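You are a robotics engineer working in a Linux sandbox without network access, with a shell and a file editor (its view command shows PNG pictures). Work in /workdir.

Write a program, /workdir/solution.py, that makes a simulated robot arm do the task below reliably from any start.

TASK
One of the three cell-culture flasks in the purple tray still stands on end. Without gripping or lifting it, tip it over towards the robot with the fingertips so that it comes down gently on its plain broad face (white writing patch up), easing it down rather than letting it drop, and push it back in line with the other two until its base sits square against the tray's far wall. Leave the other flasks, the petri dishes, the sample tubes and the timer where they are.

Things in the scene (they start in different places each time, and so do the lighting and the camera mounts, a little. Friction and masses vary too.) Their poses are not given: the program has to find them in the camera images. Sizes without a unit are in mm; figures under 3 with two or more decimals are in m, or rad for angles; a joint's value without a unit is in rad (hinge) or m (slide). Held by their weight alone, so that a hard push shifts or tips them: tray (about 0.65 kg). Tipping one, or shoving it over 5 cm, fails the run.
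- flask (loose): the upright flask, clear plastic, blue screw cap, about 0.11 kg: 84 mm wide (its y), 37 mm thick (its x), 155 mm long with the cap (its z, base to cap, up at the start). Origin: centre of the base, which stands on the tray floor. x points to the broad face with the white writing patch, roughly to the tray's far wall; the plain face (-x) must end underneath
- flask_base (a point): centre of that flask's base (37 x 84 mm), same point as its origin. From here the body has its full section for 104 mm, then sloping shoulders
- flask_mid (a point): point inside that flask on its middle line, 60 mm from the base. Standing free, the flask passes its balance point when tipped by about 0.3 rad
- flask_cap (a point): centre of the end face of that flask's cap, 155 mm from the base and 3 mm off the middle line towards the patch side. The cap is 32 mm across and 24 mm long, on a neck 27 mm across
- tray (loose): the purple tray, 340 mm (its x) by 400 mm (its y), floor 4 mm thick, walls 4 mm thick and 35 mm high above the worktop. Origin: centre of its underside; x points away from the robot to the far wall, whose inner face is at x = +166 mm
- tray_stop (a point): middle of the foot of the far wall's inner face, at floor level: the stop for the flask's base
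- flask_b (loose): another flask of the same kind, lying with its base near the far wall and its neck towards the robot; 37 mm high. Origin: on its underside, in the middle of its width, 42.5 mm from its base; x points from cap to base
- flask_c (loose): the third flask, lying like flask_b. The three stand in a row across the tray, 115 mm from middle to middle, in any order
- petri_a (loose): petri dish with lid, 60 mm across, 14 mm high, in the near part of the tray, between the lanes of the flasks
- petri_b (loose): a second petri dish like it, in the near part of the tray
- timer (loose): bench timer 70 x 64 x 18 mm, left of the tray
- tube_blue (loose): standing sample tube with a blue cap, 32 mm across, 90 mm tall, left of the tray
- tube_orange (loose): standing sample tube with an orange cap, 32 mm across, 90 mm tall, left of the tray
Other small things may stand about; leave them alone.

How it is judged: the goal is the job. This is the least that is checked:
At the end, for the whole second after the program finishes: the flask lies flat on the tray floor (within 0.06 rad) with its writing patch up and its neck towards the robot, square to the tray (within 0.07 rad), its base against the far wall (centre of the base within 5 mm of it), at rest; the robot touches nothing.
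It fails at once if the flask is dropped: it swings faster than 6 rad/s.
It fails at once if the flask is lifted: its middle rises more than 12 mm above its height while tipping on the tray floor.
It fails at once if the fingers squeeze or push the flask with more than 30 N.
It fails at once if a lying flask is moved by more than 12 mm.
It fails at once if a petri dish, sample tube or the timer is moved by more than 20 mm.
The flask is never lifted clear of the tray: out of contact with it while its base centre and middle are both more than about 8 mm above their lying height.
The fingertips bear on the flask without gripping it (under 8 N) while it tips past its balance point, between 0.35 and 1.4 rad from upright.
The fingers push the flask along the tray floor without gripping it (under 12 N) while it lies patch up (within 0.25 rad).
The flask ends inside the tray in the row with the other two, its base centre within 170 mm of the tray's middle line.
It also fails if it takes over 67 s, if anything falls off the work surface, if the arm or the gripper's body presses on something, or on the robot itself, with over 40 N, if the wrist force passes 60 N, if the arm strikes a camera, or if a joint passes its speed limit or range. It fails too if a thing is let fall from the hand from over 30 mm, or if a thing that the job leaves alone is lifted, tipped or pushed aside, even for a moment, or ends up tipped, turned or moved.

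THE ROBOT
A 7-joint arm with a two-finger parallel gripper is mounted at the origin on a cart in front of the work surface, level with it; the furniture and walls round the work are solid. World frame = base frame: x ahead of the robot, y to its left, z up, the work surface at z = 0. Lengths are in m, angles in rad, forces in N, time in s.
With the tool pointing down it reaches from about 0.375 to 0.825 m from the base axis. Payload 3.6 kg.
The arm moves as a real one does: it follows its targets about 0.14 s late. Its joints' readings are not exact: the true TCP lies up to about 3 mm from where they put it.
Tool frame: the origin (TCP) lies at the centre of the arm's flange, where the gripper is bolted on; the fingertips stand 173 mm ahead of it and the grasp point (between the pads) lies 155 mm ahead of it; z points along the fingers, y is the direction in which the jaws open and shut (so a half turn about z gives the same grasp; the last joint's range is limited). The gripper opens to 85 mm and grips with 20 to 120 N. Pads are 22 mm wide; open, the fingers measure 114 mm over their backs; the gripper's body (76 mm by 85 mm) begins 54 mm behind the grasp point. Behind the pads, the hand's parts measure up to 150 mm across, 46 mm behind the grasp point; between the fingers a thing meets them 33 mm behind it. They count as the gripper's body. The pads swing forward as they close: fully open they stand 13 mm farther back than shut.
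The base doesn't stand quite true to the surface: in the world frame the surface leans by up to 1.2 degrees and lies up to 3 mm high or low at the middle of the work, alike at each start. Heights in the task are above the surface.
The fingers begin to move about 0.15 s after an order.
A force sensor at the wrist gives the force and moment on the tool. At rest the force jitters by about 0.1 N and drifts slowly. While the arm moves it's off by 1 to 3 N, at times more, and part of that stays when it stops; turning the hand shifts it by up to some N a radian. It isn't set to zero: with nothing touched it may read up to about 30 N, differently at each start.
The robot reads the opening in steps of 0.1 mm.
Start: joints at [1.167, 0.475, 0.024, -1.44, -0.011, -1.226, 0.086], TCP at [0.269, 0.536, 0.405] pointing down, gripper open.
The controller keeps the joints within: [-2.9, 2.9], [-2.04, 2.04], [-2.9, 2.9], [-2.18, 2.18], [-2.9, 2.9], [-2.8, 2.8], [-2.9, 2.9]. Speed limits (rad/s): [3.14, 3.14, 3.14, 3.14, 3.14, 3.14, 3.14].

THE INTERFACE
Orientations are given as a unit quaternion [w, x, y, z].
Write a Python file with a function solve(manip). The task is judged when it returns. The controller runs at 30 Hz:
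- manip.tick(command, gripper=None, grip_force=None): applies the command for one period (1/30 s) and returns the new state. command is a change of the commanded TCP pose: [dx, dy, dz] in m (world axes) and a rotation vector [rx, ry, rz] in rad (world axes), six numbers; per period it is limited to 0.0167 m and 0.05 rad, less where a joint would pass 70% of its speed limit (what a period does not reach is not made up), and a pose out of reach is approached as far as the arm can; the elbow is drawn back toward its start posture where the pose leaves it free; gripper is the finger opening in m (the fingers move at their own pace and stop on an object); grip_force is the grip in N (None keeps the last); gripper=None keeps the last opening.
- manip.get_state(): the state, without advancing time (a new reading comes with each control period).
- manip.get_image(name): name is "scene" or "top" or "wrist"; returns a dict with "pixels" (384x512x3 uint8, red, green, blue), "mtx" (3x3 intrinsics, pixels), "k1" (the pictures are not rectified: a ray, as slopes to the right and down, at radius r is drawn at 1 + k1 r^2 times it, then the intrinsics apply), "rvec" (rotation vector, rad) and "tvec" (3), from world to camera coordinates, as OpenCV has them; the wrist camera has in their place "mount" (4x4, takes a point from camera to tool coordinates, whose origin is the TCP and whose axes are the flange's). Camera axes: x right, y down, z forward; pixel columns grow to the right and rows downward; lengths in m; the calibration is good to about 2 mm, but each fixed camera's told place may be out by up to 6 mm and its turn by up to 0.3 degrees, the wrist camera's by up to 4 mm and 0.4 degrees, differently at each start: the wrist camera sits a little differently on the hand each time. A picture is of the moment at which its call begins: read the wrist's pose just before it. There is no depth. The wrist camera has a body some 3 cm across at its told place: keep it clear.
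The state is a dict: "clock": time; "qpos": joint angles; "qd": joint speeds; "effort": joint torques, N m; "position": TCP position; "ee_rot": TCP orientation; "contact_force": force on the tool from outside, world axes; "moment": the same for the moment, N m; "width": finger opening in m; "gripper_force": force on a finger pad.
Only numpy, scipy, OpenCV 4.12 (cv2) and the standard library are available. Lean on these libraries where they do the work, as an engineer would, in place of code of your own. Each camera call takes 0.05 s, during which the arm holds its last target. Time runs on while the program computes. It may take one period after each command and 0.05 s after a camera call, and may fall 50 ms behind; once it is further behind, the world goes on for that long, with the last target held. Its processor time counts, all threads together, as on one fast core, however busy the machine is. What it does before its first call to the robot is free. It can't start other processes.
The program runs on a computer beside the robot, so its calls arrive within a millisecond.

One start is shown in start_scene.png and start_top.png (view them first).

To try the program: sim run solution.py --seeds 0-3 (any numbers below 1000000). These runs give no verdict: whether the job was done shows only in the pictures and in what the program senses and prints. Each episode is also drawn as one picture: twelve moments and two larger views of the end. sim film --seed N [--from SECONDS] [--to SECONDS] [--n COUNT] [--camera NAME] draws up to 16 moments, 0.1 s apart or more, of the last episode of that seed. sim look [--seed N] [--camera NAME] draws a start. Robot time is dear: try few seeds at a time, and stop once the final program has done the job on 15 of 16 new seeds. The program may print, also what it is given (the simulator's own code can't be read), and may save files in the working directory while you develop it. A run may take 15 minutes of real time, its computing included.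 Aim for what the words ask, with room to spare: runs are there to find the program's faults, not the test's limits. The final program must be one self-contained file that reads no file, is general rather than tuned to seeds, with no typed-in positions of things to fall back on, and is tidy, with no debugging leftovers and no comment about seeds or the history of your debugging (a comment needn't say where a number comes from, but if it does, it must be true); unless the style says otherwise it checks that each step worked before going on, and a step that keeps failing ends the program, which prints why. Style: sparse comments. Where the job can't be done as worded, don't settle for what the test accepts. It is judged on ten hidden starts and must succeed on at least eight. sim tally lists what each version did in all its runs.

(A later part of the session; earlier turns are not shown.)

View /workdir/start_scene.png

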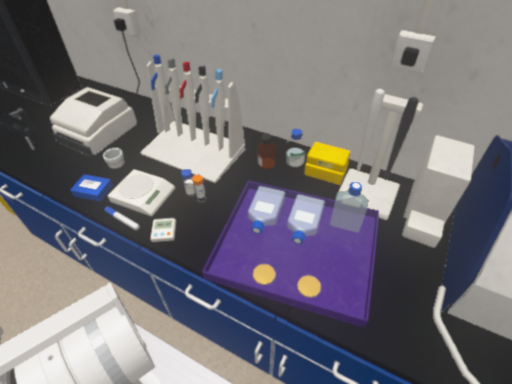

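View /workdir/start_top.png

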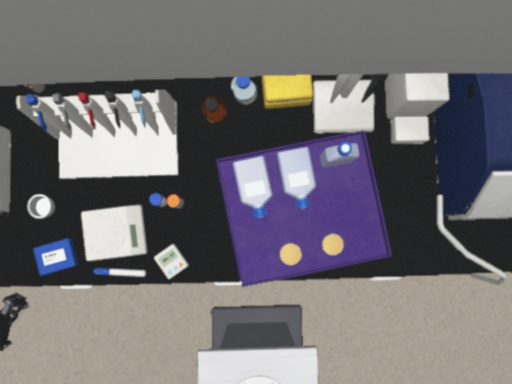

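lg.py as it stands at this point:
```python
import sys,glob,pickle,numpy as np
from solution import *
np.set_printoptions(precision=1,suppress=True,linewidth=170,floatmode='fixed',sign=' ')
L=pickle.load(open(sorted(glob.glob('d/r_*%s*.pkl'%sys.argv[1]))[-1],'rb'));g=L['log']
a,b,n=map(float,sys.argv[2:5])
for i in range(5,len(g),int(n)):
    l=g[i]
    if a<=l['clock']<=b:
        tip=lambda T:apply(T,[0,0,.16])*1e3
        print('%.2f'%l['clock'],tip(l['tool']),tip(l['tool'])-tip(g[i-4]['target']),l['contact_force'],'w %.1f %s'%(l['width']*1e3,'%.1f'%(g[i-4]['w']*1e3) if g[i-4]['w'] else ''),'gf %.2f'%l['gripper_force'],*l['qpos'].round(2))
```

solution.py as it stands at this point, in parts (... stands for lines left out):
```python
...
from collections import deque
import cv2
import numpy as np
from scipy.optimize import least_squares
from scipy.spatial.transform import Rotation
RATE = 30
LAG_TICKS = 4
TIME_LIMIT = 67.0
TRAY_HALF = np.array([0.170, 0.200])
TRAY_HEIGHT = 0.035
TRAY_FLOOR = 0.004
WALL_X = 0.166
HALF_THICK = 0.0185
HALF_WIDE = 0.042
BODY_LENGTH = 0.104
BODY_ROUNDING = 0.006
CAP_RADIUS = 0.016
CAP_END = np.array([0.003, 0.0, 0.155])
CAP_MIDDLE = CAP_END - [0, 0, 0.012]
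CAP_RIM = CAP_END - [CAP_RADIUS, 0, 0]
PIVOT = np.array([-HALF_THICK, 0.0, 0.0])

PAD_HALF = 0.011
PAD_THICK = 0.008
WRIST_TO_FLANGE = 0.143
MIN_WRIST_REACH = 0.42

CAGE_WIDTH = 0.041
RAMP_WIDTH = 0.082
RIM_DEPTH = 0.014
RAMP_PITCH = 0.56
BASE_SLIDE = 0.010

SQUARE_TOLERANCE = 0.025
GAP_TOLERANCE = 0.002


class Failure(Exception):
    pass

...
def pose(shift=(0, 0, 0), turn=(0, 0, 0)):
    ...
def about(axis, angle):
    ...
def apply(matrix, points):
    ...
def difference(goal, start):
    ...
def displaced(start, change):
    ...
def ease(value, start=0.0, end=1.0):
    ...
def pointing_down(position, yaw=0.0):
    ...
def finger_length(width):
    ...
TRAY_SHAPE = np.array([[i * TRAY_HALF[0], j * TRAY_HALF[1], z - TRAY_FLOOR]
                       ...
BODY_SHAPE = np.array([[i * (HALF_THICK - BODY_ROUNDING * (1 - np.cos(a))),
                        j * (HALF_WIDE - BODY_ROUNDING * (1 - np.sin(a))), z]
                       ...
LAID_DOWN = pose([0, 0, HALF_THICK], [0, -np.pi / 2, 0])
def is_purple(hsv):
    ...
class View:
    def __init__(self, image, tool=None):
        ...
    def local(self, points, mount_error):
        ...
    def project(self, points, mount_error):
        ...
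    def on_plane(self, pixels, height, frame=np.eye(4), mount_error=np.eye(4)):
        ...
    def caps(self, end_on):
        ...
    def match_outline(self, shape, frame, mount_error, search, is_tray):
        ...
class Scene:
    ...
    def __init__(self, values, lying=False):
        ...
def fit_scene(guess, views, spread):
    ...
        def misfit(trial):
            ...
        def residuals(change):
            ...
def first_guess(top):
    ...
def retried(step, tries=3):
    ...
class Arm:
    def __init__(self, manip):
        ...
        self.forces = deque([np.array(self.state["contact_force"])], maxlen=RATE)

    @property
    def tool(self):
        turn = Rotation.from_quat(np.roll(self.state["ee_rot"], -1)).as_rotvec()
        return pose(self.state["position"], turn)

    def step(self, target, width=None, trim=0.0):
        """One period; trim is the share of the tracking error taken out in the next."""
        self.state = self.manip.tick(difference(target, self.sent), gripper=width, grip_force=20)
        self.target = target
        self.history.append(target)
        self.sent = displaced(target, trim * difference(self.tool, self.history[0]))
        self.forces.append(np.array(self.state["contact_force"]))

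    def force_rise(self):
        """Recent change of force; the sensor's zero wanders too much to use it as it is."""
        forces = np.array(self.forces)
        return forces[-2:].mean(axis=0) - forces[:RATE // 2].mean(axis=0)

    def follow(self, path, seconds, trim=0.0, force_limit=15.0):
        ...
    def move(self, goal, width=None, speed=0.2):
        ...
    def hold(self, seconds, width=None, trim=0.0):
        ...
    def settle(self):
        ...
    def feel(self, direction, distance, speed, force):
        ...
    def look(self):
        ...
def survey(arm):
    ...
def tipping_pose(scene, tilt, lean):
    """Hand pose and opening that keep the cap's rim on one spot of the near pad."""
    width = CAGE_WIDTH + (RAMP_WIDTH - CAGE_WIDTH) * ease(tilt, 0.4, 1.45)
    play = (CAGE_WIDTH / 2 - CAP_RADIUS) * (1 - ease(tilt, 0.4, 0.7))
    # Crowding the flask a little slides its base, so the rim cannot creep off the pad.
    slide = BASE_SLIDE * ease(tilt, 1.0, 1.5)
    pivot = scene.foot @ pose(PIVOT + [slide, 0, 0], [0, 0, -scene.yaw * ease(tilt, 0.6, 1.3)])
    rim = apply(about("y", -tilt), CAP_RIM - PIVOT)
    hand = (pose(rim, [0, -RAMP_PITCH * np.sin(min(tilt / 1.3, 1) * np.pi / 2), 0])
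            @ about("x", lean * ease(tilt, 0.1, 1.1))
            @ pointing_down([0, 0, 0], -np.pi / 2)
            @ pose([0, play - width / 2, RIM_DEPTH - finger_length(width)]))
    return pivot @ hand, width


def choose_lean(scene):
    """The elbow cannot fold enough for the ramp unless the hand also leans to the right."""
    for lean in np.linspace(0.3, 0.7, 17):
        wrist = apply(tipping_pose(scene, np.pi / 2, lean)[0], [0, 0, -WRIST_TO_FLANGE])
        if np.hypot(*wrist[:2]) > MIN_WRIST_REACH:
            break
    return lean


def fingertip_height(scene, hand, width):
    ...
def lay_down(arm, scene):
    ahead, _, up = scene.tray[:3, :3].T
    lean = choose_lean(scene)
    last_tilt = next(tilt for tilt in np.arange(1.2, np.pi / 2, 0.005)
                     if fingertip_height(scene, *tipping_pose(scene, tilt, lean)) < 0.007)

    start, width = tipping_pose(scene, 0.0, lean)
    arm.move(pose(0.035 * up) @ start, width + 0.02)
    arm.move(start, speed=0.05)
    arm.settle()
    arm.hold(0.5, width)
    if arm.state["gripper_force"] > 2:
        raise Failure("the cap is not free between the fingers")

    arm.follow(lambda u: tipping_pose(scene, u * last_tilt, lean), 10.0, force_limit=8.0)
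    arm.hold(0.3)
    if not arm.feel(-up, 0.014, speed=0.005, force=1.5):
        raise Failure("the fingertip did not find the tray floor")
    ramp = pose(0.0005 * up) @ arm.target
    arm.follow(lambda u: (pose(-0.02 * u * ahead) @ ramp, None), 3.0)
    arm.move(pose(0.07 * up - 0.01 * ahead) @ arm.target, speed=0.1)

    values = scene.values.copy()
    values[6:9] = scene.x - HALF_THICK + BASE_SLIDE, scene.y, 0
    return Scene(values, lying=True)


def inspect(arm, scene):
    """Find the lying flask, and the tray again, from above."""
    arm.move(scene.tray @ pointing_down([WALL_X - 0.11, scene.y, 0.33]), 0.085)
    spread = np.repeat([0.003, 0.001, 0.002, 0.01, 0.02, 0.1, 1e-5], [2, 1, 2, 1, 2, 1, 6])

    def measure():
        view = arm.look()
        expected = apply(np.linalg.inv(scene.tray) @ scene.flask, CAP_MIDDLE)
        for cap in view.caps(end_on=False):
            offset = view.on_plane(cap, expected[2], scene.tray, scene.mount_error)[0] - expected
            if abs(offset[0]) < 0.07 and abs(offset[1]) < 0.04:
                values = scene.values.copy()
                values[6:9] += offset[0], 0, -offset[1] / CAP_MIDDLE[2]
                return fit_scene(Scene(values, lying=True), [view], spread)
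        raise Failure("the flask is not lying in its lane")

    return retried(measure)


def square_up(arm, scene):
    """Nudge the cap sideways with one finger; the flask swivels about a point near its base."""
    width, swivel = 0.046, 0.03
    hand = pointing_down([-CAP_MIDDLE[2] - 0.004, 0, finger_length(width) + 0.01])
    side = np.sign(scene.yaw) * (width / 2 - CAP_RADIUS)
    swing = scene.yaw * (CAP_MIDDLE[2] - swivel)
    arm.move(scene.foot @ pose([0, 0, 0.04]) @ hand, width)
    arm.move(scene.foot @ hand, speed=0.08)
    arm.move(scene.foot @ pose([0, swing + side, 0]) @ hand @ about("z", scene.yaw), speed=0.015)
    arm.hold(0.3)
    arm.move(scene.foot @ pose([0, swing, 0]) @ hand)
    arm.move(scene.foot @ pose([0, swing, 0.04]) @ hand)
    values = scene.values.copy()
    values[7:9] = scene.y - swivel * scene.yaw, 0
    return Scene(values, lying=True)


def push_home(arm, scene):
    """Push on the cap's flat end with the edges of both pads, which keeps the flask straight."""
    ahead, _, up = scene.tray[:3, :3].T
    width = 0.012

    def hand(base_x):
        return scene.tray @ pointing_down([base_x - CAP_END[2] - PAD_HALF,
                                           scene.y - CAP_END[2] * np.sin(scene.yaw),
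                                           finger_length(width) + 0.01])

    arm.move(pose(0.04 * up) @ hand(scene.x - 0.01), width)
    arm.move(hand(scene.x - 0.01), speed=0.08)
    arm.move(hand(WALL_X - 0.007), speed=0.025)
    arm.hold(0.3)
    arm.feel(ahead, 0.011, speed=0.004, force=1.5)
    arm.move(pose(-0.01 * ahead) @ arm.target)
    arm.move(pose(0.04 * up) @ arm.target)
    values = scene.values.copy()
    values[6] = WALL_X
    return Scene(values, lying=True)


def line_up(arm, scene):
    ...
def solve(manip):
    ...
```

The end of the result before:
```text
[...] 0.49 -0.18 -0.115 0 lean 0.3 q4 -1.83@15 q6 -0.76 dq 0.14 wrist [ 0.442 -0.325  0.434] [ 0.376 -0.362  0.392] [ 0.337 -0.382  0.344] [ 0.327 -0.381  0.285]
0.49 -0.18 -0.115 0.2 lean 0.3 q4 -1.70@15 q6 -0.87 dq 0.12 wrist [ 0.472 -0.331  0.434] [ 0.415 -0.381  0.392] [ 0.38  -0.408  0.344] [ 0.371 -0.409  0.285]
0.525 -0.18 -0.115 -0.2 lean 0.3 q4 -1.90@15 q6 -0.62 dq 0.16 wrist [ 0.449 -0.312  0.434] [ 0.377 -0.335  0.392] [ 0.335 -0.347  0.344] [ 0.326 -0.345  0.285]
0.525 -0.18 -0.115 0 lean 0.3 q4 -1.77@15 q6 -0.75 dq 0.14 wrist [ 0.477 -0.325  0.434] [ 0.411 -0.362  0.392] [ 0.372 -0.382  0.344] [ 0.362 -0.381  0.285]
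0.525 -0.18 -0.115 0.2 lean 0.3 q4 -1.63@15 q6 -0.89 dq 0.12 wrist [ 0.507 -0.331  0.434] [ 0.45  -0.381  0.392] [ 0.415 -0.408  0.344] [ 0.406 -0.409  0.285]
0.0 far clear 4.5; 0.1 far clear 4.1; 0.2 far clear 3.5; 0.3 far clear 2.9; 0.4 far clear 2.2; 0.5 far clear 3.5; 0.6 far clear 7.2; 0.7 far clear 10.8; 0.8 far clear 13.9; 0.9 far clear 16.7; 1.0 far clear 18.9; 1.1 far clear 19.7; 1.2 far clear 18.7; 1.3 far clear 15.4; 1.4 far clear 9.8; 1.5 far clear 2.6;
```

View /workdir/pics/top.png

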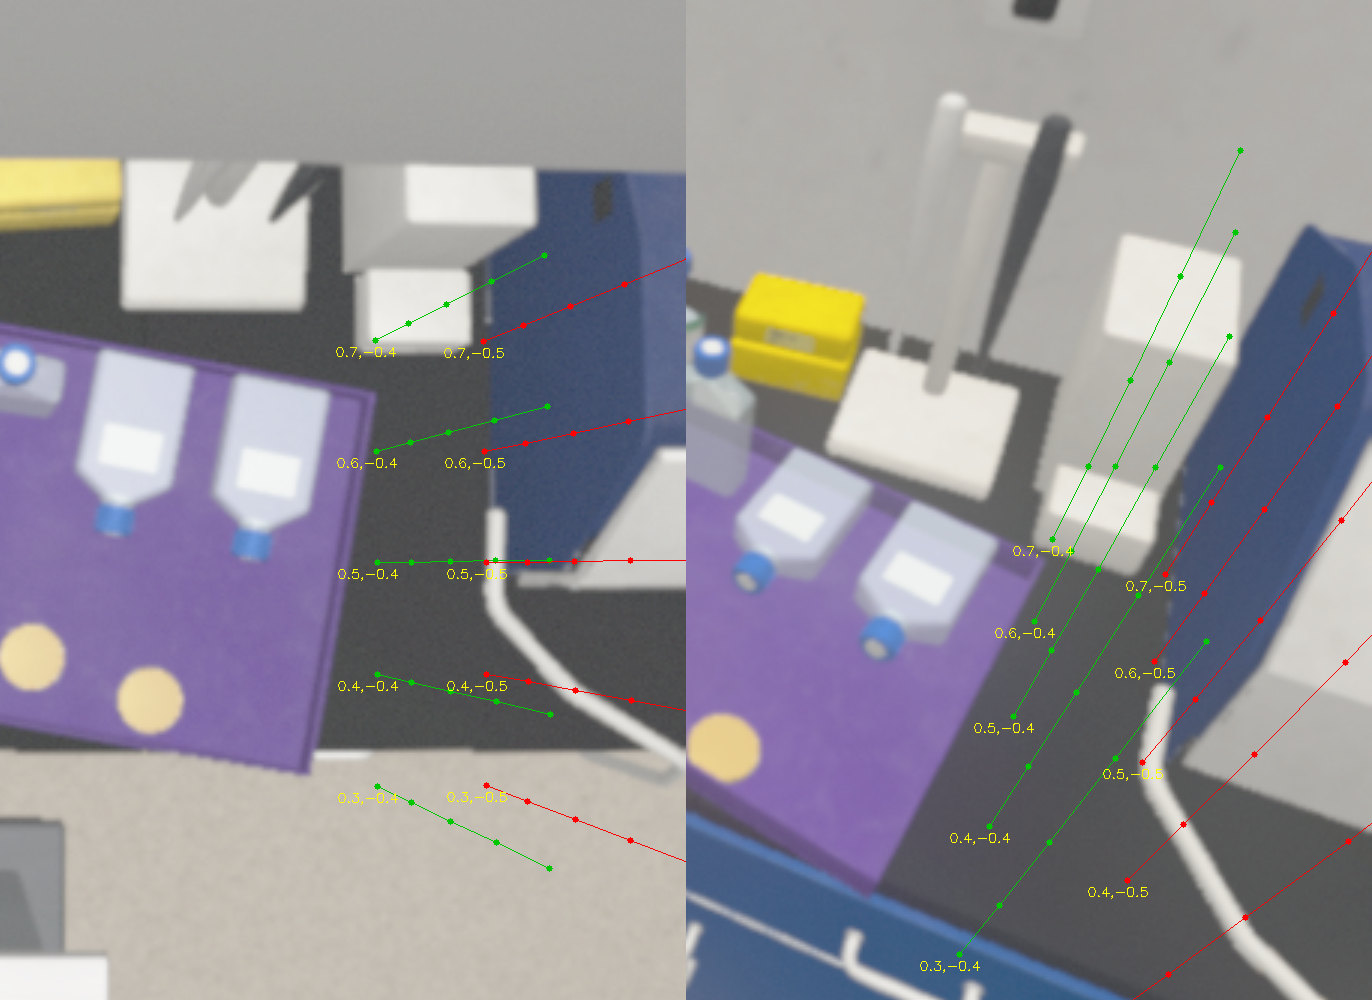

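```bash
cd /workdir; python3 - <<'E'
s=open('solution.py').read()
def r(a,b):
    global s
    assert s.count(a)==1,a
    s=s.replace(a,b)
r("np.linspace(0.3, 0.7, 17)","np.linspace(0.42, 0.68, 14)")
r("MIN_WRIST_REACH = 0.42","MIN_WRIST_REACH = 0.395")
r("RAMP_WIDTH = 0.082","OPEN_WIDTH = 0.085")
r("(RAMP_WIDTH -","(OPEN_WIDTH -")
r("0.33]), 0.085)","0.33]), OPEN_WIDTH)")
r("RIM_DEPTH = 0.014","RIM_DEPTH = 0.013")
r("BASE_SLIDE = 0.010\n","BASE_SLIDE = 0.010\nPAD_FREE = 0.03\n")
a=s.index("    def feel(");b=s.index("    def look(")
s=s[:a]+'''    def creep(self, direction, distance, speed, done):
        """Move slowly until done(pad force) holds twice running; says whether it did."""
        start, count = self.target, 0
        for travel in np.arange(0, distance + 0.3 * speed, speed / RATE):
            self.step(pose(direction * min(travel, distance)) @ start)
            count = count + 1 if done(self.pad_force) else 0
            if count == 2:
                self.step(self.history[0])
                return True
            self.guard(8.0)
        return False

    def feel(self, direction, distance):
        self.hold(0.3)
        limit = self.pad_force + 0.4
        return self.creep(direction, distance, 0.004, lambda force: force > limit)

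'''+s[b:]
a=s.index("    def force_rise(");b=s.index("    def move(")
s=s[:a]+'''    def guard(self, limit):
        """Watch the recent change of wrist force, since the sensor's zero wanders."""
        forces = np.array(self.forces)
        if np.linalg.norm(forces[-2:].mean(axis=0) - forces[:RATE // 2].mean(axis=0)) > limit:
            for target in reversed(list(self.history)):
                self.step(target)
            raise Failure("the hand met something unexpected")

    def follow(self, path, seconds, trim=0.0):
        """Run through path(u) -> (pose, opening) for u from 0 to 1."""
        ticks = int(np.ceil(seconds * RATE))
        for tick in range(1, ticks + 1):
            self.step(*path(ease(tick / ticks)), trim)
            self.guard(15.0)

'''+s[b:]
r('''    def step(self''','''    @property
    def pad_force(self):
        return self.state["gripper_force"]

    def step(self''')
a=s.index('    if arm.state["gripper_force"] > 2');b=s.index("    values = scene.values.copy()\n    values[6:9] = scene.x")
s=s[:a]+'''    if arm.pad_force > 1:
        arm.hold(0.5, OPEN_WIDTH)
        raise Failure("the cap is not free between the fingers")

    arm.follow(lambda u: tipping_pose(scene, u * last_tilt, lean), 11.0)
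    if arm.pad_force < PAD_FREE:
        print("Warning: the flask was not resting on the finger at the end of the arc")
    if not arm.feel(-up, 0.017):
        raise Failure("the fingertip did not find the tray floor")
    arm.move(pose(0.0008 * up) @ arm.target)
    arm.creep(-ahead, 0.02, 0.004, lambda force: force < PAD_FREE)
    arm.move(pose(-0.004 * ahead) @ arm.target, speed=0.008)
    arm.move(pose(0.07 * up - 0.01 * ahead) @ arm.target, speed=0.08)

'''+s[b:]
r("speed=0.025","speed=0.02")
r("arm.hold(0.3)\n    arm.feel(ahead, 0.011, speed=0.004, force=1.5)","arm.feel(ahead, 0.011)")
open('solution.py','w').write(s)
s=open('wrap.txt').read()
s=s.replace("Arm.feel","Arm.creep").replace("t=_clk(); r=_feel(self,d,*a,**k);","t=_clk(); f0=self.pad_force; _SN[0]=SNAP and a[0]==0.02; r=_feel(self,d,*a,**k);").replace("feel'%(t,_clk()),r,","creep'%(t,_clk()),r,'pad0 %.2f'%f0,")
s=s.replace("w=width))\n","w=width))\n    if _SN[0] and _L['log'][-1]['target'][2,3]-_L['log'][-5]['target'][2,3]>.001: _SN[0]=False\n    if _SN[0]: self.manip.get_image('wrist')\n").replace("_M=[None]","_M=[None]; _SN=[False]")
s=s.replace("print('log',tag,","print('log',tag,'q4min %.2f'%min(l['qpos'][3] for l in _L['log']),")
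open('wrap.txt','w').write(s)
E
cat > tilt.py <<'E'
import sys,glob,pickle
from solution import *
for tag in sys.argv[1:]:
    L=pickle.load(open(sorted(glob.glob('d/r_*%s*.pkl'%tag))[-1],'rb'))
    s=Scene(L['fits'][0][3]); s1=Scene(L['fits'][1][3],True)
    ims=[(st,im) for n,st,im in L['ims'] if n=='wrist' and st['position'][2]<.2]
    cap=np.array([[.003+.016*np.cos(a),.016*np.sin(a),z] for a in np.linspace(0,6.283,40)[:-1] for z in (.131,.155)])
    x=np.array([s1.x,s1.y,s1.yaw,1.57,0]);out=[]
    F=lambda x:s.tray@pose([x[0],x[1],x[4]],[0,0,x[2]])@about('y',-x[3])@pose(-PIVOT)
    for st,im in ims[::-1]:
        v=View(im,pose(st['position'],Rotation.from_quat(np.roll(st['ee_rot'],-1)).as_rotvec()))
        for sr in((12,8,4,3) if not out else (6,3)):
            p,f,n=v.match_outline(BODY_SHAPE,F(x),s.mount_error,sr,False); k=p[:,2]<.102;p,f,n=p[k],f[k],n[k];x0=x.copy()
            w=np.array([100,1e3,300,1,100]) if not out else np.array([10,1e5,1e4,1,1e6])
            x=least_squares(lambda x:np.r_[((v.project(apply(F(x),p),s.mount_error)-f)*n).sum(1),(x-x0)*w],x,loss='soft_l1',x_scale=[.001,.001,.01,.01,.001]).x
        out.append((x[3],x[0]*1e3,st['gripper_force']))
    o=np.array(out[::-1]);print(tag,'max step %.4f'%np.diff(o[:,0]).max());print(' '.join('%.3f/%.1f/%.2f'%tuple(a) for a in o[::2]))
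E
(cat solution.py; echo "SNAP=True"; cat wrap.txt) > dev.py; sim run dev.py --seeds 1,3,5 | tee out.txt; python3 tilt.py $(grep -oP 'log \K\S+' out.txt)
```

```text
seed 1: ran (49.4 s, 0.12 s of it while the program computed)
  peaks (forces smoothed over 0.04 s; joint_speed as a share of its limit): {'wrist_N': 3.38, 'joint_speed': 0.35}
  printed:
    t9.4 fit(0.68s) tray [510.5, -68.6, 2.0, -7.1, 12.8, 165.6] gap 51.4 y -0.6 yaw -0.020 mount [2.8, -0.1, -0.1, 1.3, 1.6, 3.0] lean 0.42
    t23.6-26.1 creep True pad0 0.18 travel 9.5 q4 -2.04
    t26.6-31.0 creep True pad0 1.29 travel 6.7 q4 -2.05
    t37.5 fit(0.28s) tray [510.2, -68.6, 1.5, -7.2, 13.2, 165.8] gap 58.3 y -0.7 yaw -0.007
    t43.4-45.5 creep True pad0 0.34 travel 7.3 q4 -1.88
    t48.0 fit(0.20s) tray [510.2, -68.7, 1.5, -7.2, 13.7, 165.9] gap 0.3 y 0.8 yaw -0.000
    Done: the flask lies 0.3 mm from the wall, -0.000 rad from square
    log 218719824_4555 q4min -2.06 max pad force 1.69
seed 3: stopped at 58.24 s: the program stopped with an error, or used up its computing time (58.24 s, 0.14 s of it while the program computed)
  peaks (forces smoothed over 0.04 s; joint_speed as a share of its limit): {'wrist_N': 3.85, 'joint_speed': 0.35}
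  printed:
    Traceback (most recent call last):
      File "/workdir/dev.py", line 530, in solve
        print('log',tag,'q4min %.2f'%min(l['qpos'][3] for l in _L['log']),'max pad force %.2f'%max([l['gripper_force'] for l in _L['log']]+[0])); _pk.dump(_L,open('d/r_%s.pkl'%tag,'wb'))
                                                                                                                                                  ~~~~~~~~^^^^^^^^^^^^^^^^^^^^^^^^^^^^^^^^
    OSError: [Errno 27] File too large
    t10.3 fit(0.73s) tray [497.0, -168.7, 3.5, -2.5, 14.3, 33.7] gap 50.4 y -113.7 yaw -0.035 mount [0.1, 1.1, 0.4, 0.3, 1.7, 2.9] lean 0.42
    t24.8-27.7 creep True pad0 0.33 travel 9.9 q4 -1.79
    t28.1-41.4 creep False pad0 1.65 travel 20.2 q4 -1.83
    t47.6 fit(0.23s) tray [496.7, -168.6, 3.3, -2.4, 14.4, 33.6] gap 60.4 y -113.8 yaw -0.008
    t53.7-55.6 creep True pad0 0.37 travel 6.9 q4 -1.72
    t58.2 fit(0.17s) tray [496.7, -168.8, 3.2, -2.2, 14.6, 33.6] gap 0.5 y -112.1 yaw -0.000
    Done: the flask lies 0.5 mm from the wall, -0.000 rad from square
    log 218774105_7618 q4min -1.91 max pad force 1.95
seed 5: ran (50.26 s, 0.12 s of it while the program computed)
  peaks (forces smoothed over 0.04 s; joint_speed as a share of its limit): {'wrist_N': 3.28, 'joint_speed': 0.34}
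  printed:
    t9.5 fit(0.67s) tray [519.6, -88.1, -0.2, -7.1, 12.0, -75.4] gap 54.6 y 117.8 yaw -0.041 mount [-0.7, 3.4, 0.9, -1.9, -0.6, 0.9] lean 0.60
    t23.7-25.7 creep True pad0 0.25 travel 7.4 q4 -2.10
    t26.1-31.8 creep True pad0 0.75 travel 8.7 q4 -2.12
    t38.0 fit(0.29s) tray [519.2, -88.4, -0.4, -7.3, 12.2, -76.4] gap 67.0 y 118.3 yaw -0.022
    t44.3-46.3 creep True pad0 0.31 travel 7.1 q4 -1.83
    t48.9 fit(0.28s) tray [519.3, -88.3, -0.7, -7.5, 12.5, -76.8] gap 0.5 y 120.5 yaw -0.003
    Done: the flask lies 0.5 mm from the wall, -0.003 rad from square
    log 218727439_9322 q4min -2.13 max pad force 1.61
seed 1 drawn, picture: /workdir/pics/film_11_1.png
seed 3 drawn, picture: /workdir/pics/film_11_3.png
seed 5 drawn, picture: /workdir/pics/film_11_5.png
3 run
218719824_4555 max step 0.0041
1.512/109.6/1.23 1.512/109.6/1.04 1.514/109.6/0.95 1.514/109.6/0.61 1.515/109.8/0.22 1.513/109.8/0.20 1.520/109.9/0.20 1.522/109.8/0.20 1.525/109.8/0.20 1.528/109.8/0.19 1.531/109.8/0.19 1.535/109.8/0.19 1.538/109.9/0.19 1.541/109.9/0.19 1.543/109.9/0.19 1.546/109.9/0.19 1.548/109.9/0.19 1.550/109.8/0.19 1.553/109.9/0.19 1.555/109.8/0.19 1.558/109.8/0.19 1.561/109.8/0.19 1.563/109.8/0.20 1.566/109.8/0.19 1.567/109.8/0.11 1.567/109.8/0.01 1.566/109.8/0.00 1.566/109.8/0.00 1.567/109.8/0.00 1.566/109.8/0.00 1.567/109.8/0.00 1.567/109.8/0.00 1.567/109.9/0.00 1.566/109.8/0.01 1.566/109.9/0.00 1.567/109.9/0.00 1.566/109.8/0.00 1.566/109.8/0.00 1.567/109.8/0.00 1.567/109.9/0.00 1.567/109.9/0.00
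Traceback (most recent call last):
  File "/workdir/tilt.py", line 4, in <module>
    L=pickle.load(open(sorted(glob.glob('d/r_*%s*.pkl'%tag))[-1],'rb'))
_pickle.UnpicklingError: pickle data was truncated
```

```bash
cd /workdir; rm d/r_*7618.pkl; python3 tilt.py 9322; python3 lg.py 9322 12 33 8; python3 lg.py 4555 25.5 29 2;  sim film --seed 3 --from 24 --to 43 --n 9 --camera wrist
```

```text
9322 max step 0.0033
1.497/103.8/0.70 1.497/103.8/0.51 1.498/103.8/0.44 1.499/103.8/0.39 1.500/103.9/0.36 1.500/104.0/0.32 1.506/104.0/0.41 1.510/103.9/0.27 1.513/103.9/0.20 1.515/104.0/0.18 1.517/104.0/0.18 1.519/103.9/0.18 1.522/104.0/0.17 1.525/104.0/0.18 1.527/104.0/0.18 1.529/103.9/0.18 1.532/104.0/0.18 1.534/104.0/0.18 1.537/104.0/0.18 1.540/104.0/0.18 1.542/104.0/0.18 1.544/104.0/0.18 1.547/104.0/0.18 1.549/104.0/0.18 1.552/104.0/0.18 1.554/104.0/0.18 1.557/104.0/0.18 1.559/103.9/0.18 1.562/104.0/0.18 1.564/104.0/0.18 1.567/103.9/0.18 1.569/104.0/0.18 1.570/103.9/0.04 1.570/104.0/0.00 1.569/103.9/0.00 1.570/104.0/0.00 1.570/104.0/0.00 1.570/104.0/0.00 1.569/104.0/0.00 1.570/104.0/0.00 1.570/104.0/0.00 1.570/104.0/0.00 1.569/104.0/0.00 1.569/104.0/0.01 1.569/104.0/0.02 1.569/104.0/0.03 1.569/104.0/0.04 1.569/104.0/0.04 1.569/104.0/0.02
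12.26 [ 644.1   21.8  150.0] [-0.3  0.1 -1.2] [  4.3 -16.7  -2.6] w 41.0 41.0 gf 0.00 0.13 0.66 -0.04 -1.39 0.02 -1.11 1.78
12.53 [ 644.3   21.8  150.9] [-0.1  0.2 -0.2] [  4.4 -17.0  -2.9] w 41.0 41.0 gf 0.00 0.13 0.66 -0.03 -1.39 0.01 -1.1 1.78
12.79 [ 643.8   21.9  151.2] [-0.1  0.2 -0.0] [  4.1 -17.0  -2.7] w 41.0 41.0 gf 0.00 0.12 0.65 -0.02 -1.4 0.01 -1.1 1.79
13.06 [ 642.6   22.0  151.3] [-0.1  0.2  0.0] [  4.4 -16.9  -2.8] w 41.0 41.0 gf 0.00 0.12 0.65 -0.02 -1.41 0.01 -1.09 1.79
13.32 [ 640.6   21.9  151.5] [-0.2 -0.2  0.0] [  4.6 -16.9  -3.2] w 41.0 41.0 gf 0.00 0.12 0.64 -0.02 -1.43 0.0 -1.08 1.79
13.59 [ 637.8   21.5  151.8] [-0.4 -0.9  0.0] [  4.2 -16.7  -2.5] w 41.0 41.0 gf 0.06 0.12 0.63 -0.02 -1.45 -0.0 -1.06 1.8
13.86 [ 634.5   23.7  151.8] [-0.5  0.9 -0.1] [  4.4 -16.9  -2.9] w 41.0 41.0 gf 0.06 0.13 0.61 -0.02 -1.47 -0.0 -1.03 1.8
14.12 [ 631.0   23.7  152.1] [-0.3  0.5 -0.0] [  3.8 -16.5  -2.5] w 41.0 41.0 gf 0.06 0.13 0.6 -0.02 -1.5 -0.01 -1.0 1.8
14.39 [ 626.7   24.0  152.2] [-0.2  0.3  0.0] [  4.4 -17.1  -2.9] w 41.0 41.0 gf 0.06 0.14 0.58 -0.03 -1.53 -0.01 -0.97 1.81
14.66 [ 621.9   24.4  152.2] [-0.1  0.1  0.1] [  4.1 -16.7  -2.4] w 41.0 41.0 gf 0.05 0.15 0.56 -0.03 -1.57 -0.01 -0.93 1.81
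14.93 [ 616.6   24.8  152.0] [-0.1 -0.1  0.1] [  4.2 -17.3  -2.5] w 41.0 41.0 gf 0.04 0.15 0.54 -0.04 -1.6 -0.0 -0.89 1.81
15.19 [ 610.8   25.7  151.4] [-0.1  0.1  0.0] [  3.1 -16.7  -2.3] w 41.0 41.0 gf 0.03 0.15 0.52 -0.04 -1.64 0.01 -0.84 1.8
15.46 [ 604.6   27.6  150.7] [-0.2  1.2  0.1] [  3.7 -16.9  -2.6] w 41.0 41.0 gf 0.01 0.15 0.5 -0.04 -1.69 0.02 -0.79 1.79
15.72 [ 598.2   27.4  149.6] [-0.2  0.3  0.1] [  3.6 -17.1  -2.9] w 41.0 41.0 gf 0.00 0.14 0.48 -0.04 -1.73 0.04 -0.74 1.76
15.99 [ 591.6   28.0  148.1] [-0.2  0.1  0.0] [  3.3 -17.4  -2.7] w 41.0 41.0 gf 0.00 0.13 0.45 -0.03 -1.78 0.07 -0.69 1.73
16.26 [ 584.8   28.9  146.2] [-0.2  0.1 -0.0] [  3.8 -17.3  -2.9] w 41.0 41.0 gf 0.03 0.1 0.43 -0.01 -1.82 0.12 -0.63 1.68
16.52 [ 578.1   29.7  144.0] [-0.1  0.2 -0.0] [  3.4 -17.3  -2.7] w 41.2 41.2 gf 0.04 0.06 0.41 0.02 -1.87 0.17 -0.58 1.61
16.79 [ 572.2   30.5  141.6] [-0.1  0.2 -0.0] [  2.7 -17.6  -2.0] w 41.9 41.9 gf 0.06 0.01 0.39 0.06 -1.91 0.24 -0.53 1.53
17.06 [ 566.7   31.2  139.0] [-0.2  0.2  0.0] [  3.3 -17.5  -2.7] w 43.1 43.1 gf 0.07 -0.05 0.37 0.11 -1.95 0.32 -0.49 1.42
17.32 [ 561.6   31.9  136.1] [-0.2  0.2  0.0] [  2.6 -17.6  -2.3] w 44.8 44.9 gf 0.09 -0.13 0.36 0.17 -1.98 0.42 -0.46 1.3
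17.59 [ 556.7   32.4  132.7] [-0.2 -0.0  0.0] [  2.6 -17.9  -3.1] w 47.0 47.0 gf 0.10 -0.22 0.35 0.23 -2.01 0.53 -0.43 1.15
17.86 [ 551.5   29.8  128.9] [-0.4 -3.4  0.2] [  2.5 -18.5  -4.0] w 49.4 49.5 gf 0.10 -0.32 0.35 0.3 -2.04 0.65 -0.42 1.0
18.12 [ 547.1   29.8  126.8] [ 0.3 -4.0  2.4] [  2.9 -18.0  -3.1] w 52.2 52.3 gf 0.11 -0.4 0.35 0.35 -2.07 0.77 -0.42 0.83
18.39 [ 542.7   30.0  122.0] [ 0.5 -4.4  2.2] [  2.6 -17.9  -3.0] w 55.2 55.4 gf 0.13 -0.47 0.37 0.4 -2.09 0.88 -0.43 0.68
18.66 [ 539.0   29.4  116.6] [ 1.1 -5.5  1.7] [  2.5 -18.4  -3.8] w 58.3 58.5 gf 0.14 -0.53 0.39 0.42 -2.1 0.98 -0.44 0.53
18.93 [ 535.0   29.8  111.0] [ 0.9 -5.6  1.4] [  2.7 -17.8  -3.7] w 61.6 61.7 gf 0.14 -0.56 0.41 0.43 -2.11 1.06 -0.46 0.41
19.19 [ 531.6   31.6  105.6] [ 0.9 -4.3  1.3] [  2.4 -18.2  -3.8] w 64.8 64.9 gf 0.13 -0.59 0.43 0.43 -2.12 1.13 -0.48 0.29
19.46 [ 528.4   32.0   99.9] [ 0.8 -4.3  1.2] [  3.1 -18.4  -3.9] w 67.8 68.0 gf 0.13 -0.59 0.45 0.41 -2.12 1.19 -0.51 0.2
19.73 [ 525.6   33.6   93.6] [ 0.4 -3.0  0.6] [  2.7 -18.2  -3.6] w 70.7 70.9 gf 0.17 -0.59 0.47 0.39 -2.13 1.23 -0.53 0.13
19.99 [ 523.6   36.0   87.1] [-0.0 -0.9 -0.0] [  2.6 -19.0  -3.6] w 73.4 73.5 gf 0.21 -0.58 0.49 0.37 -2.13 1.28 -0.54 0.07
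20.26 [ 522.5   37.1   81.3] [-0.1  0.1 -0.1] [  2.3 -18.7  -3.7] w 75.9 76.0 gf 0.24 -0.57 0.51 0.34 -2.13 1.31 -0.55 0.01
20.52 [ 521.8   37.3   75.5] [-0.2  0.2 -0.1] [  2.6 -18.3  -3.7] w 78.0 78.1 gf 0.24 -0.55 0.52 0.31 -2.13 1.34 -0.56 -0.03
20.79 [ 520.9   37.7   69.7] [-0.8  0.4 -0.3] [  2.4 -18.6  -4.0] w 79.8 79.9 gf 0.23 -0.54 0.54 0.29 -2.13 1.37 -0.57 -0.07
21.06 [ 520.0   38.1   64.0] [-1.5  0.7 -0.6] [  2.5 -18.7  -3.6] w 81.3 81.4 gf 0.25 -0.52 0.55 0.27 -2.13 1.4 -0.57 -0.11
21.32 [ 521.0   37.8   59.4] [-0.5  0.3 -0.2] [  3.5 -18.3  -3.5] w 82.5 82.5 gf 0.24 -0.51 0.57 0.24 -2.13 1.42 -0.58 -0.13
21.59 [ 521.2   37.9   54.8] [-0.2  0.2 -0.1] [  2.5 -18.6  -3.9] w 83.4 83.4 gf 0.24 -0.49 0.58 0.22 -2.13 1.44 -0.59 -0.16
21.86 [ 521.2   37.9   50.5] [-0.1  0.2 -0.0] [  2.8 -18.5  -3.7] w 84.1 84.1 gf 0.24 -0.48 0.59 0.2 -2.12 1.45 -0.6 -0.18
22.12 [ 521.1   38.0   46.8] [-0.1  0.2 -0.0] [  2.5 -18.2  -4.3] w 84.5 84.5 gf 0.24 -0.47 0.6 0.18 -2.12 1.47 -0.61 -0.2
22.39 [ 521.0   38.0   43.7] [-0.1  0.2 -0.0] [  2.7 -18.3  -3.7] w 84.8 84.8 gf 0.24 -0.45 0.61 0.16 -2.12 1.48 -0.62 -0.21
22.66 [ 520.9   38.0   41.1] [-0.1  0.2  0.0] [  2.4 -18.4  -3.9] w 84.9 84.9 gf 0.24 -0.44 0.62 0.15 -2.12 1.49 -0.63 -0.22
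22.93 [ 520.7   38.1   39.2] [-0.1  0.2  0.0] [  2.4 -18.4  -4.0] w 84.9 85.0 gf 0.24 -0.43 0.63 0.13 -2.11 1.5 -0.64 -0.23
23.19 [ 520.6   38.1   38.0] [-0.1  0.2  0.0] [  2.4 -18.1  -4.0] w 85.0 85.0 gf 0.24 -0.42 0.63 0.12 -2.11 1.51 -0.64 -0.24
23.46 [ 520.6   38.1   37.5] [-0.1  0.2  0.0] [  2.4 -18.4  -3.8] w 85.0 85.0 gf 0.25 -0.41 0.63 0.1 -2.11 1.51 -0.65 -0.24
23.73 [ 520.6   38.1   37.5] [-0.1  0.2 -0.0] [  2.4 -18.7  -3.9] w 85.0  gf 0.25 -0.4 0.63 0.09 -2.11 1.52 -0.66 -0.24
23.99 [ 520.6   38.0   36.8] [-0.1  0.2 -0.0] [  2.6 -18.6  -4.0] w 85.0  gf 0.24 -0.39 0.64 0.08 -2.11 1.52 -0.66 -0.25
24.26 [ 520.5   38.0   35.7] [-0.1  0.2 -0.0] [  2.4 -18.5  -4.0] w 85.0  gf 0.24 -0.38 0.64 0.07 -2.11 1.52 -0.67 -0.25
24.52 [ 520.7   38.9   34.8] [ 0.1  1.1  0.2] [  2.5 -18.5  -4.1] w 85.0  gf 0.20 -0.38 0.64 0.06 -2.11 1.53 -0.67 -0.25
24.79 [ 520.6   38.7   33.7] [ 0.0  0.9  0.1] [  2.8 -18.5  -4.2] w 85.0  gf 0.17 -0.37 0.65 0.05 -2.1 1.53 -0.68 -0.26
25.06 [ 520.5   38.2   32.6] [-0.1  0.3  0.0] [  2.6 -18.2  -4.4] w 85.0  gf 0.20 -0.37 0.65 0.05 -2.1 1.54 -0.68 -0.26
25.32 [ 520.5   38.1   31.5] [-0.1  0.2 -0.0] [  2.6 -18.5  -4.1] w 85.0  gf 0.24 -0.36 0.65 0.04 -2.1 1.54 -0.69 -0.27
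25.59 [ 520.5   38.0   30.5] [-0.1  0.2  0.0] [  2.1 -18.6  -3.4] w 85.0  gf 0.60 -0.36 0.66 0.03 -2.1 1.55 -0.69 -0.27
25.86 [ 520.5   38.0   30.2] [-0.0  0.2  0.0] [  2.2 -18.9  -1.6] w 85.0  gf 1.29 -0.36 0.66 0.03 -2.1 1.55 -0.69 -0.27
26.12 [ 520.5   38.0   30.3] [-0.1  0.2 -0.4] [  2.5 -18.6  -2.9] w 85.0  gf 0.75 -0.35 0.66 0.02 -2.1 1.55 -0.7 -0.27
26.74 [ 520.1   37.9   30.5] [-0.1  0.1 -0.4] [  3.1 -18.4  -3.6] w 85.0  gf 0.38 -0.35 0.66 0.02 -2.1 1.55 -0.7 -0.27
27.41 [ 518.8   38.0   30.8] [-0.3  0.1 -0.2] [  3.0 -18.5  -3.9] w 85.0  gf 0.22 -0.34 0.66 0.01 -2.1 1.55 -0.7 -0.28
28.07 [ 517.7   38.2   31.0] [-0.4  0.1  0.0] [  2.6 -18.5  -3.9] w 85.0  gf 0.17 -0.34 0.66 0.01 -2.1 1.55 -0.7 -0.28
28.74 [ 516.6   38.2   31.0] [-0.4  0.1  0.0] [  2.4 -18.4  -4.2] w 85.0  gf 0.18 -0.34 0.66 0.0 -2.11 1.56 -0.71 -0.28
29.41 [ 515.6   38.3   31.0] [-0.4  0.1  0.0] [  2.7 -18.4  -4.0] w 85.0  gf 0.18 -0.34 0.66 -0.0 -2.11 1.56 -0.71 -0.28
30.07 [ 514.5   38.4   31.0] [-0.4  0.2  0.0] [  2.6 -18.6  -4.0] w 85.0  gf 0.18 -0.33 0.66 -0.0 -2.11 1.56 -0.71 -0.29
30.74 [ 513.4   38.5   31.0] [-0.4  0.1  0.0] [  2.9 -18.4  -4.0] w 85.0  gf 0.18 -0.33 0.66 -0.01 -2.11 1.56 -0.72 -0.29
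31.41 [ 512.4   38.6   31.1] [-0.3  0.1  0.0] [  2.9 -18.3  -4.1] w 85.0  gf 0.10 -0.33 0.66 -0.01 -2.12 1.56 -0.72 -0.29
32.08 [ 511.7   38.8   31.1] [-0.6  0.3  0.0] [  2.8 -18.7  -3.5] w 85.0  gf 0.00 -0.33 0.66 -0.02 -2.12 1.57 -0.72 -0.29
32.74 [ 511.8   38.4   31.4] [ 0.4 -0.2  0.3] [  3.1 -18.5  -3.5] w 85.0  gf 0.00 -0.33 0.66 -0.02 -2.12 1.57 -0.72 -0.3
25.52 [504.9 -64.3  32.4] [-0.1  0.1  0.0] [-4.1 -8.8 -7.0] w 85.0  gf 0.26 -0.62 0.61 0.2 -2.04 1.08 -0.62 -0.12
25.58 [504.9 -64.3  32.2] [-0.1  0.1  0.0] [-4.0 -8.7 -6.8] w 85.0  gf 0.26 -0.62 0.61 0.2 -2.04 1.08 -0.62 -0.12
25.65 [504.9 -64.3  31.9] [-0.1  0.1  0.0] [-3.9 -8.9 -6.9] w 85.0  gf 0.26 -0.62 0.61 0.2 -2.04 1.08 -0.62 -0.12
25.72 [504.9 -64.3  31.6] [-0.1  0.1 -0.0] [-4.0 -8.8 -7.0] w 85.0  gf 0.26 -0.62 0.61 0.2 -2.04 1.08 -0.62 -0.12
25.78 [504.9 -64.3  31.3] [-0.1  0.1  0.0] [-4.0 -8.8 -6.7] w 85.0  gf 0.26 -0.62 0.61 0.2 -2.04 1.08 -0.62 -0.12
25.85 [504.9 -64.3  31.1] [-0.1  0.1  0.0] [-3.6 -8.7 -6.9] w 85.0  gf 0.26 -0.62 0.61 0.2 -2.04 1.08 -0.62 -0.12
25.92 [504.9 -64.3  30.8] [-0.1  0.1 -0.0] [-3.9 -8.8 -6.9] w 85.0  gf 0.26 -0.62 0.62 0.2 -2.04 1.08 -0.61 -0.12
25.98 [504.9 -64.3  30.6] [-0.1  0.1  0.0] [-4.0 -8.8 -6.7] w 85.0  gf 0.39 -0.62 0.62 0.2 -2.04 1.08 -0.61 -0.12
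26.05 [504.9 -64.3  30.3] [-0.1  0.1  0.1] [-3.6 -9.1 -5.8] w 85.0  gf 0.72 -0.62 0.62 0.2 -2.04 1.08 -0.61 -0.12
26.12 [505.0 -64.4  30.1] [ 0.0  0.0  0.1] [-4.1 -9.5 -5.1] w 85.0  gf 1.20 -0.62 0.62 0.2 -2.04 1.08 -0.61 -0.12
26.18 [505.0 -64.4  30.1] [ 0.0  0.0  0.3] [-4.3 -9.0 -4.6] w 85.0  gf 1.39 -0.62 0.62 0.2 -2.04 1.09 -0.61 -0.12
26.25 [505.0 -64.4  30.0] [ 0.0  0.0 -0.1] [-4.2 -8.9 -4.6] w 85.0  gf 1.50 -0.62 0.62 0.2 -2.04 1.09 -0.61 -0.12
26.32 [505.0 -64.5  30.0] [-0.0  0.0 -0.2] [-4.2 -8.8 -4.2] w 85.0  gf 1.60 -0.62 0.62 0.2 -2.04 1.09 -0.61 -0.12
26.38 [505.0 -64.5  30.0] [-0.0  0.0 -0.4] [-4.4 -8.5 -3.9] w 85.0  gf 1.68 -0.62 0.62 0.2 -2.04 1.09 -0.61 -0.12
26.45 [504.9 -64.4  30.0] [-0.0  0.0 -0.5] [-4.2 -8.8 -4.2] w 85.0  gf 1.57 -0.62 0.62 0.2 -2.04 1.09 -0.61 -0.13
26.52 [504.9 -64.4  30.0] [-0.1  0.0 -0.6] [-3.7 -8.7 -4.6] w 85.0  gf 1.38 -0.61 0.62 0.2 -2.04 1.09 -0.62 -0.13
26.58 [504.9 -64.4  30.1] [-0.1  0.1 -0.8] [-3.6 -8.9 -4.9] w 85.0  gf 1.23 -0.61 0.62 0.2 -2.04 1.09 -0.62 -0.13
26.75 [504.8 -64.4  30.1] [-0.2  0.1 -0.8] [-3.2 -9.2 -5.4] w 85.0  gf 1.04 -0.61 0.62 0.2 -2.04 1.09 -0.62 -0.13
26.92 [504.7 -64.4  30.2] [-0.3  0.1 -0.8] [-2.9 -8.9 -5.3] w 85.0  gf 0.95 -0.61 0.62 0.2 -2.04 1.09 -0.62 -0.13
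27.08 [504.6 -64.5  30.3] [-0.1  0.0 -0.6] [-3.3 -8.9 -6.1] w 85.0  gf 0.61 -0.61 0.62 0.19 -2.04 1.09 -0.62 -0.13
27.25 [504.7 -64.9  30.8] [ 0.3 -0.3 -0.2] [-4.0 -9.0 -6.8] w 85.0  gf 0.22 -0.61 0.62 0.19 -2.04 1.09 -0.62 -0.13
27.42 [504.8 -64.9  31.2] [ 0.6 -0.4  0.2] [-3.7 -9.2 -7.0] w 85.0  gf 0.20 -0.61 0.61 0.19 -2.04 1.09 -0.62 -0.13
27.58 [504.0 -64.6  31.1] [ 0.1  0.0  0.2] [-4.1 -9.0 -7.0] w 85.0  gf 0.20 -0.61 0.61 0.19 -2.04 1.09 -0.62 -0.13
27.75 [503.5 -64.4  31.1] [-0.1  0.2  0.1] [-4.0 -8.9 -6.9] w 85.0  gf 0.20 -0.61 0.61 0.19 -2.04 1.09 -0.62 -0.13
27.92 [503.2 -64.3  31.1] [-0.2  0.4  0.1] [-4.1 -9.0 -7.0] w 85.0  gf 0.20 -0.61 0.61 0.19 -2.04 1.09 -0.62 -0.13
28.08 [502.9 -64.3  31.1] [-0.3  0.5  0.1] [-3.8 -8.8 -6.8] w 85.0  gf 0.19 -0.61 0.61 0.19 -2.04 1.09 -0.62 -0.13
28.25 [502.6 -64.4  31.1] [-0.3  0.4  0.1] [-3.9 -9.1 -7.0] w 85.0  gf 0.19 -0.61 0.61 0.19 -2.04 1.09 -0.62 -0.13
28.42 [502.3 -64.6  31.0] [-0.3  0.2  0.1] [-3.7 -9.0 -7.0] w 85.0  gf 0.19 -0.61 0.61 0.19 -2.04 1.09 -0.62 -0.13
28.58 [502.0 -64.8  31.1] [-0.4  0.1  0.1] [-3.6 -9.1 -7.1] w 85.0  gf 0.19 -0.61 0.61 0.19 -2.04 1.09 -0.62 -0.13
28.75 [501.7 -64.9  31.1] [-0.4  0.1  0.1] [-3.6 -9.1 -6.9] w 85.0  gf 0.19 -0.62 0.61 0.19 -2.04 1.09 -0.62 -0.13
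28.92 [501.5 -64.9  31.1] [-0.4  0.0  0.1] [-3.7 -9.1 -7.1] w 85.0  gf 0.19 -0.62 0.61 0.19 -2.04 1.09 -0.62 -0.14
picture: /workdir/pics/part_1_3.png
```

View /workdir/pics/part_1_3.png

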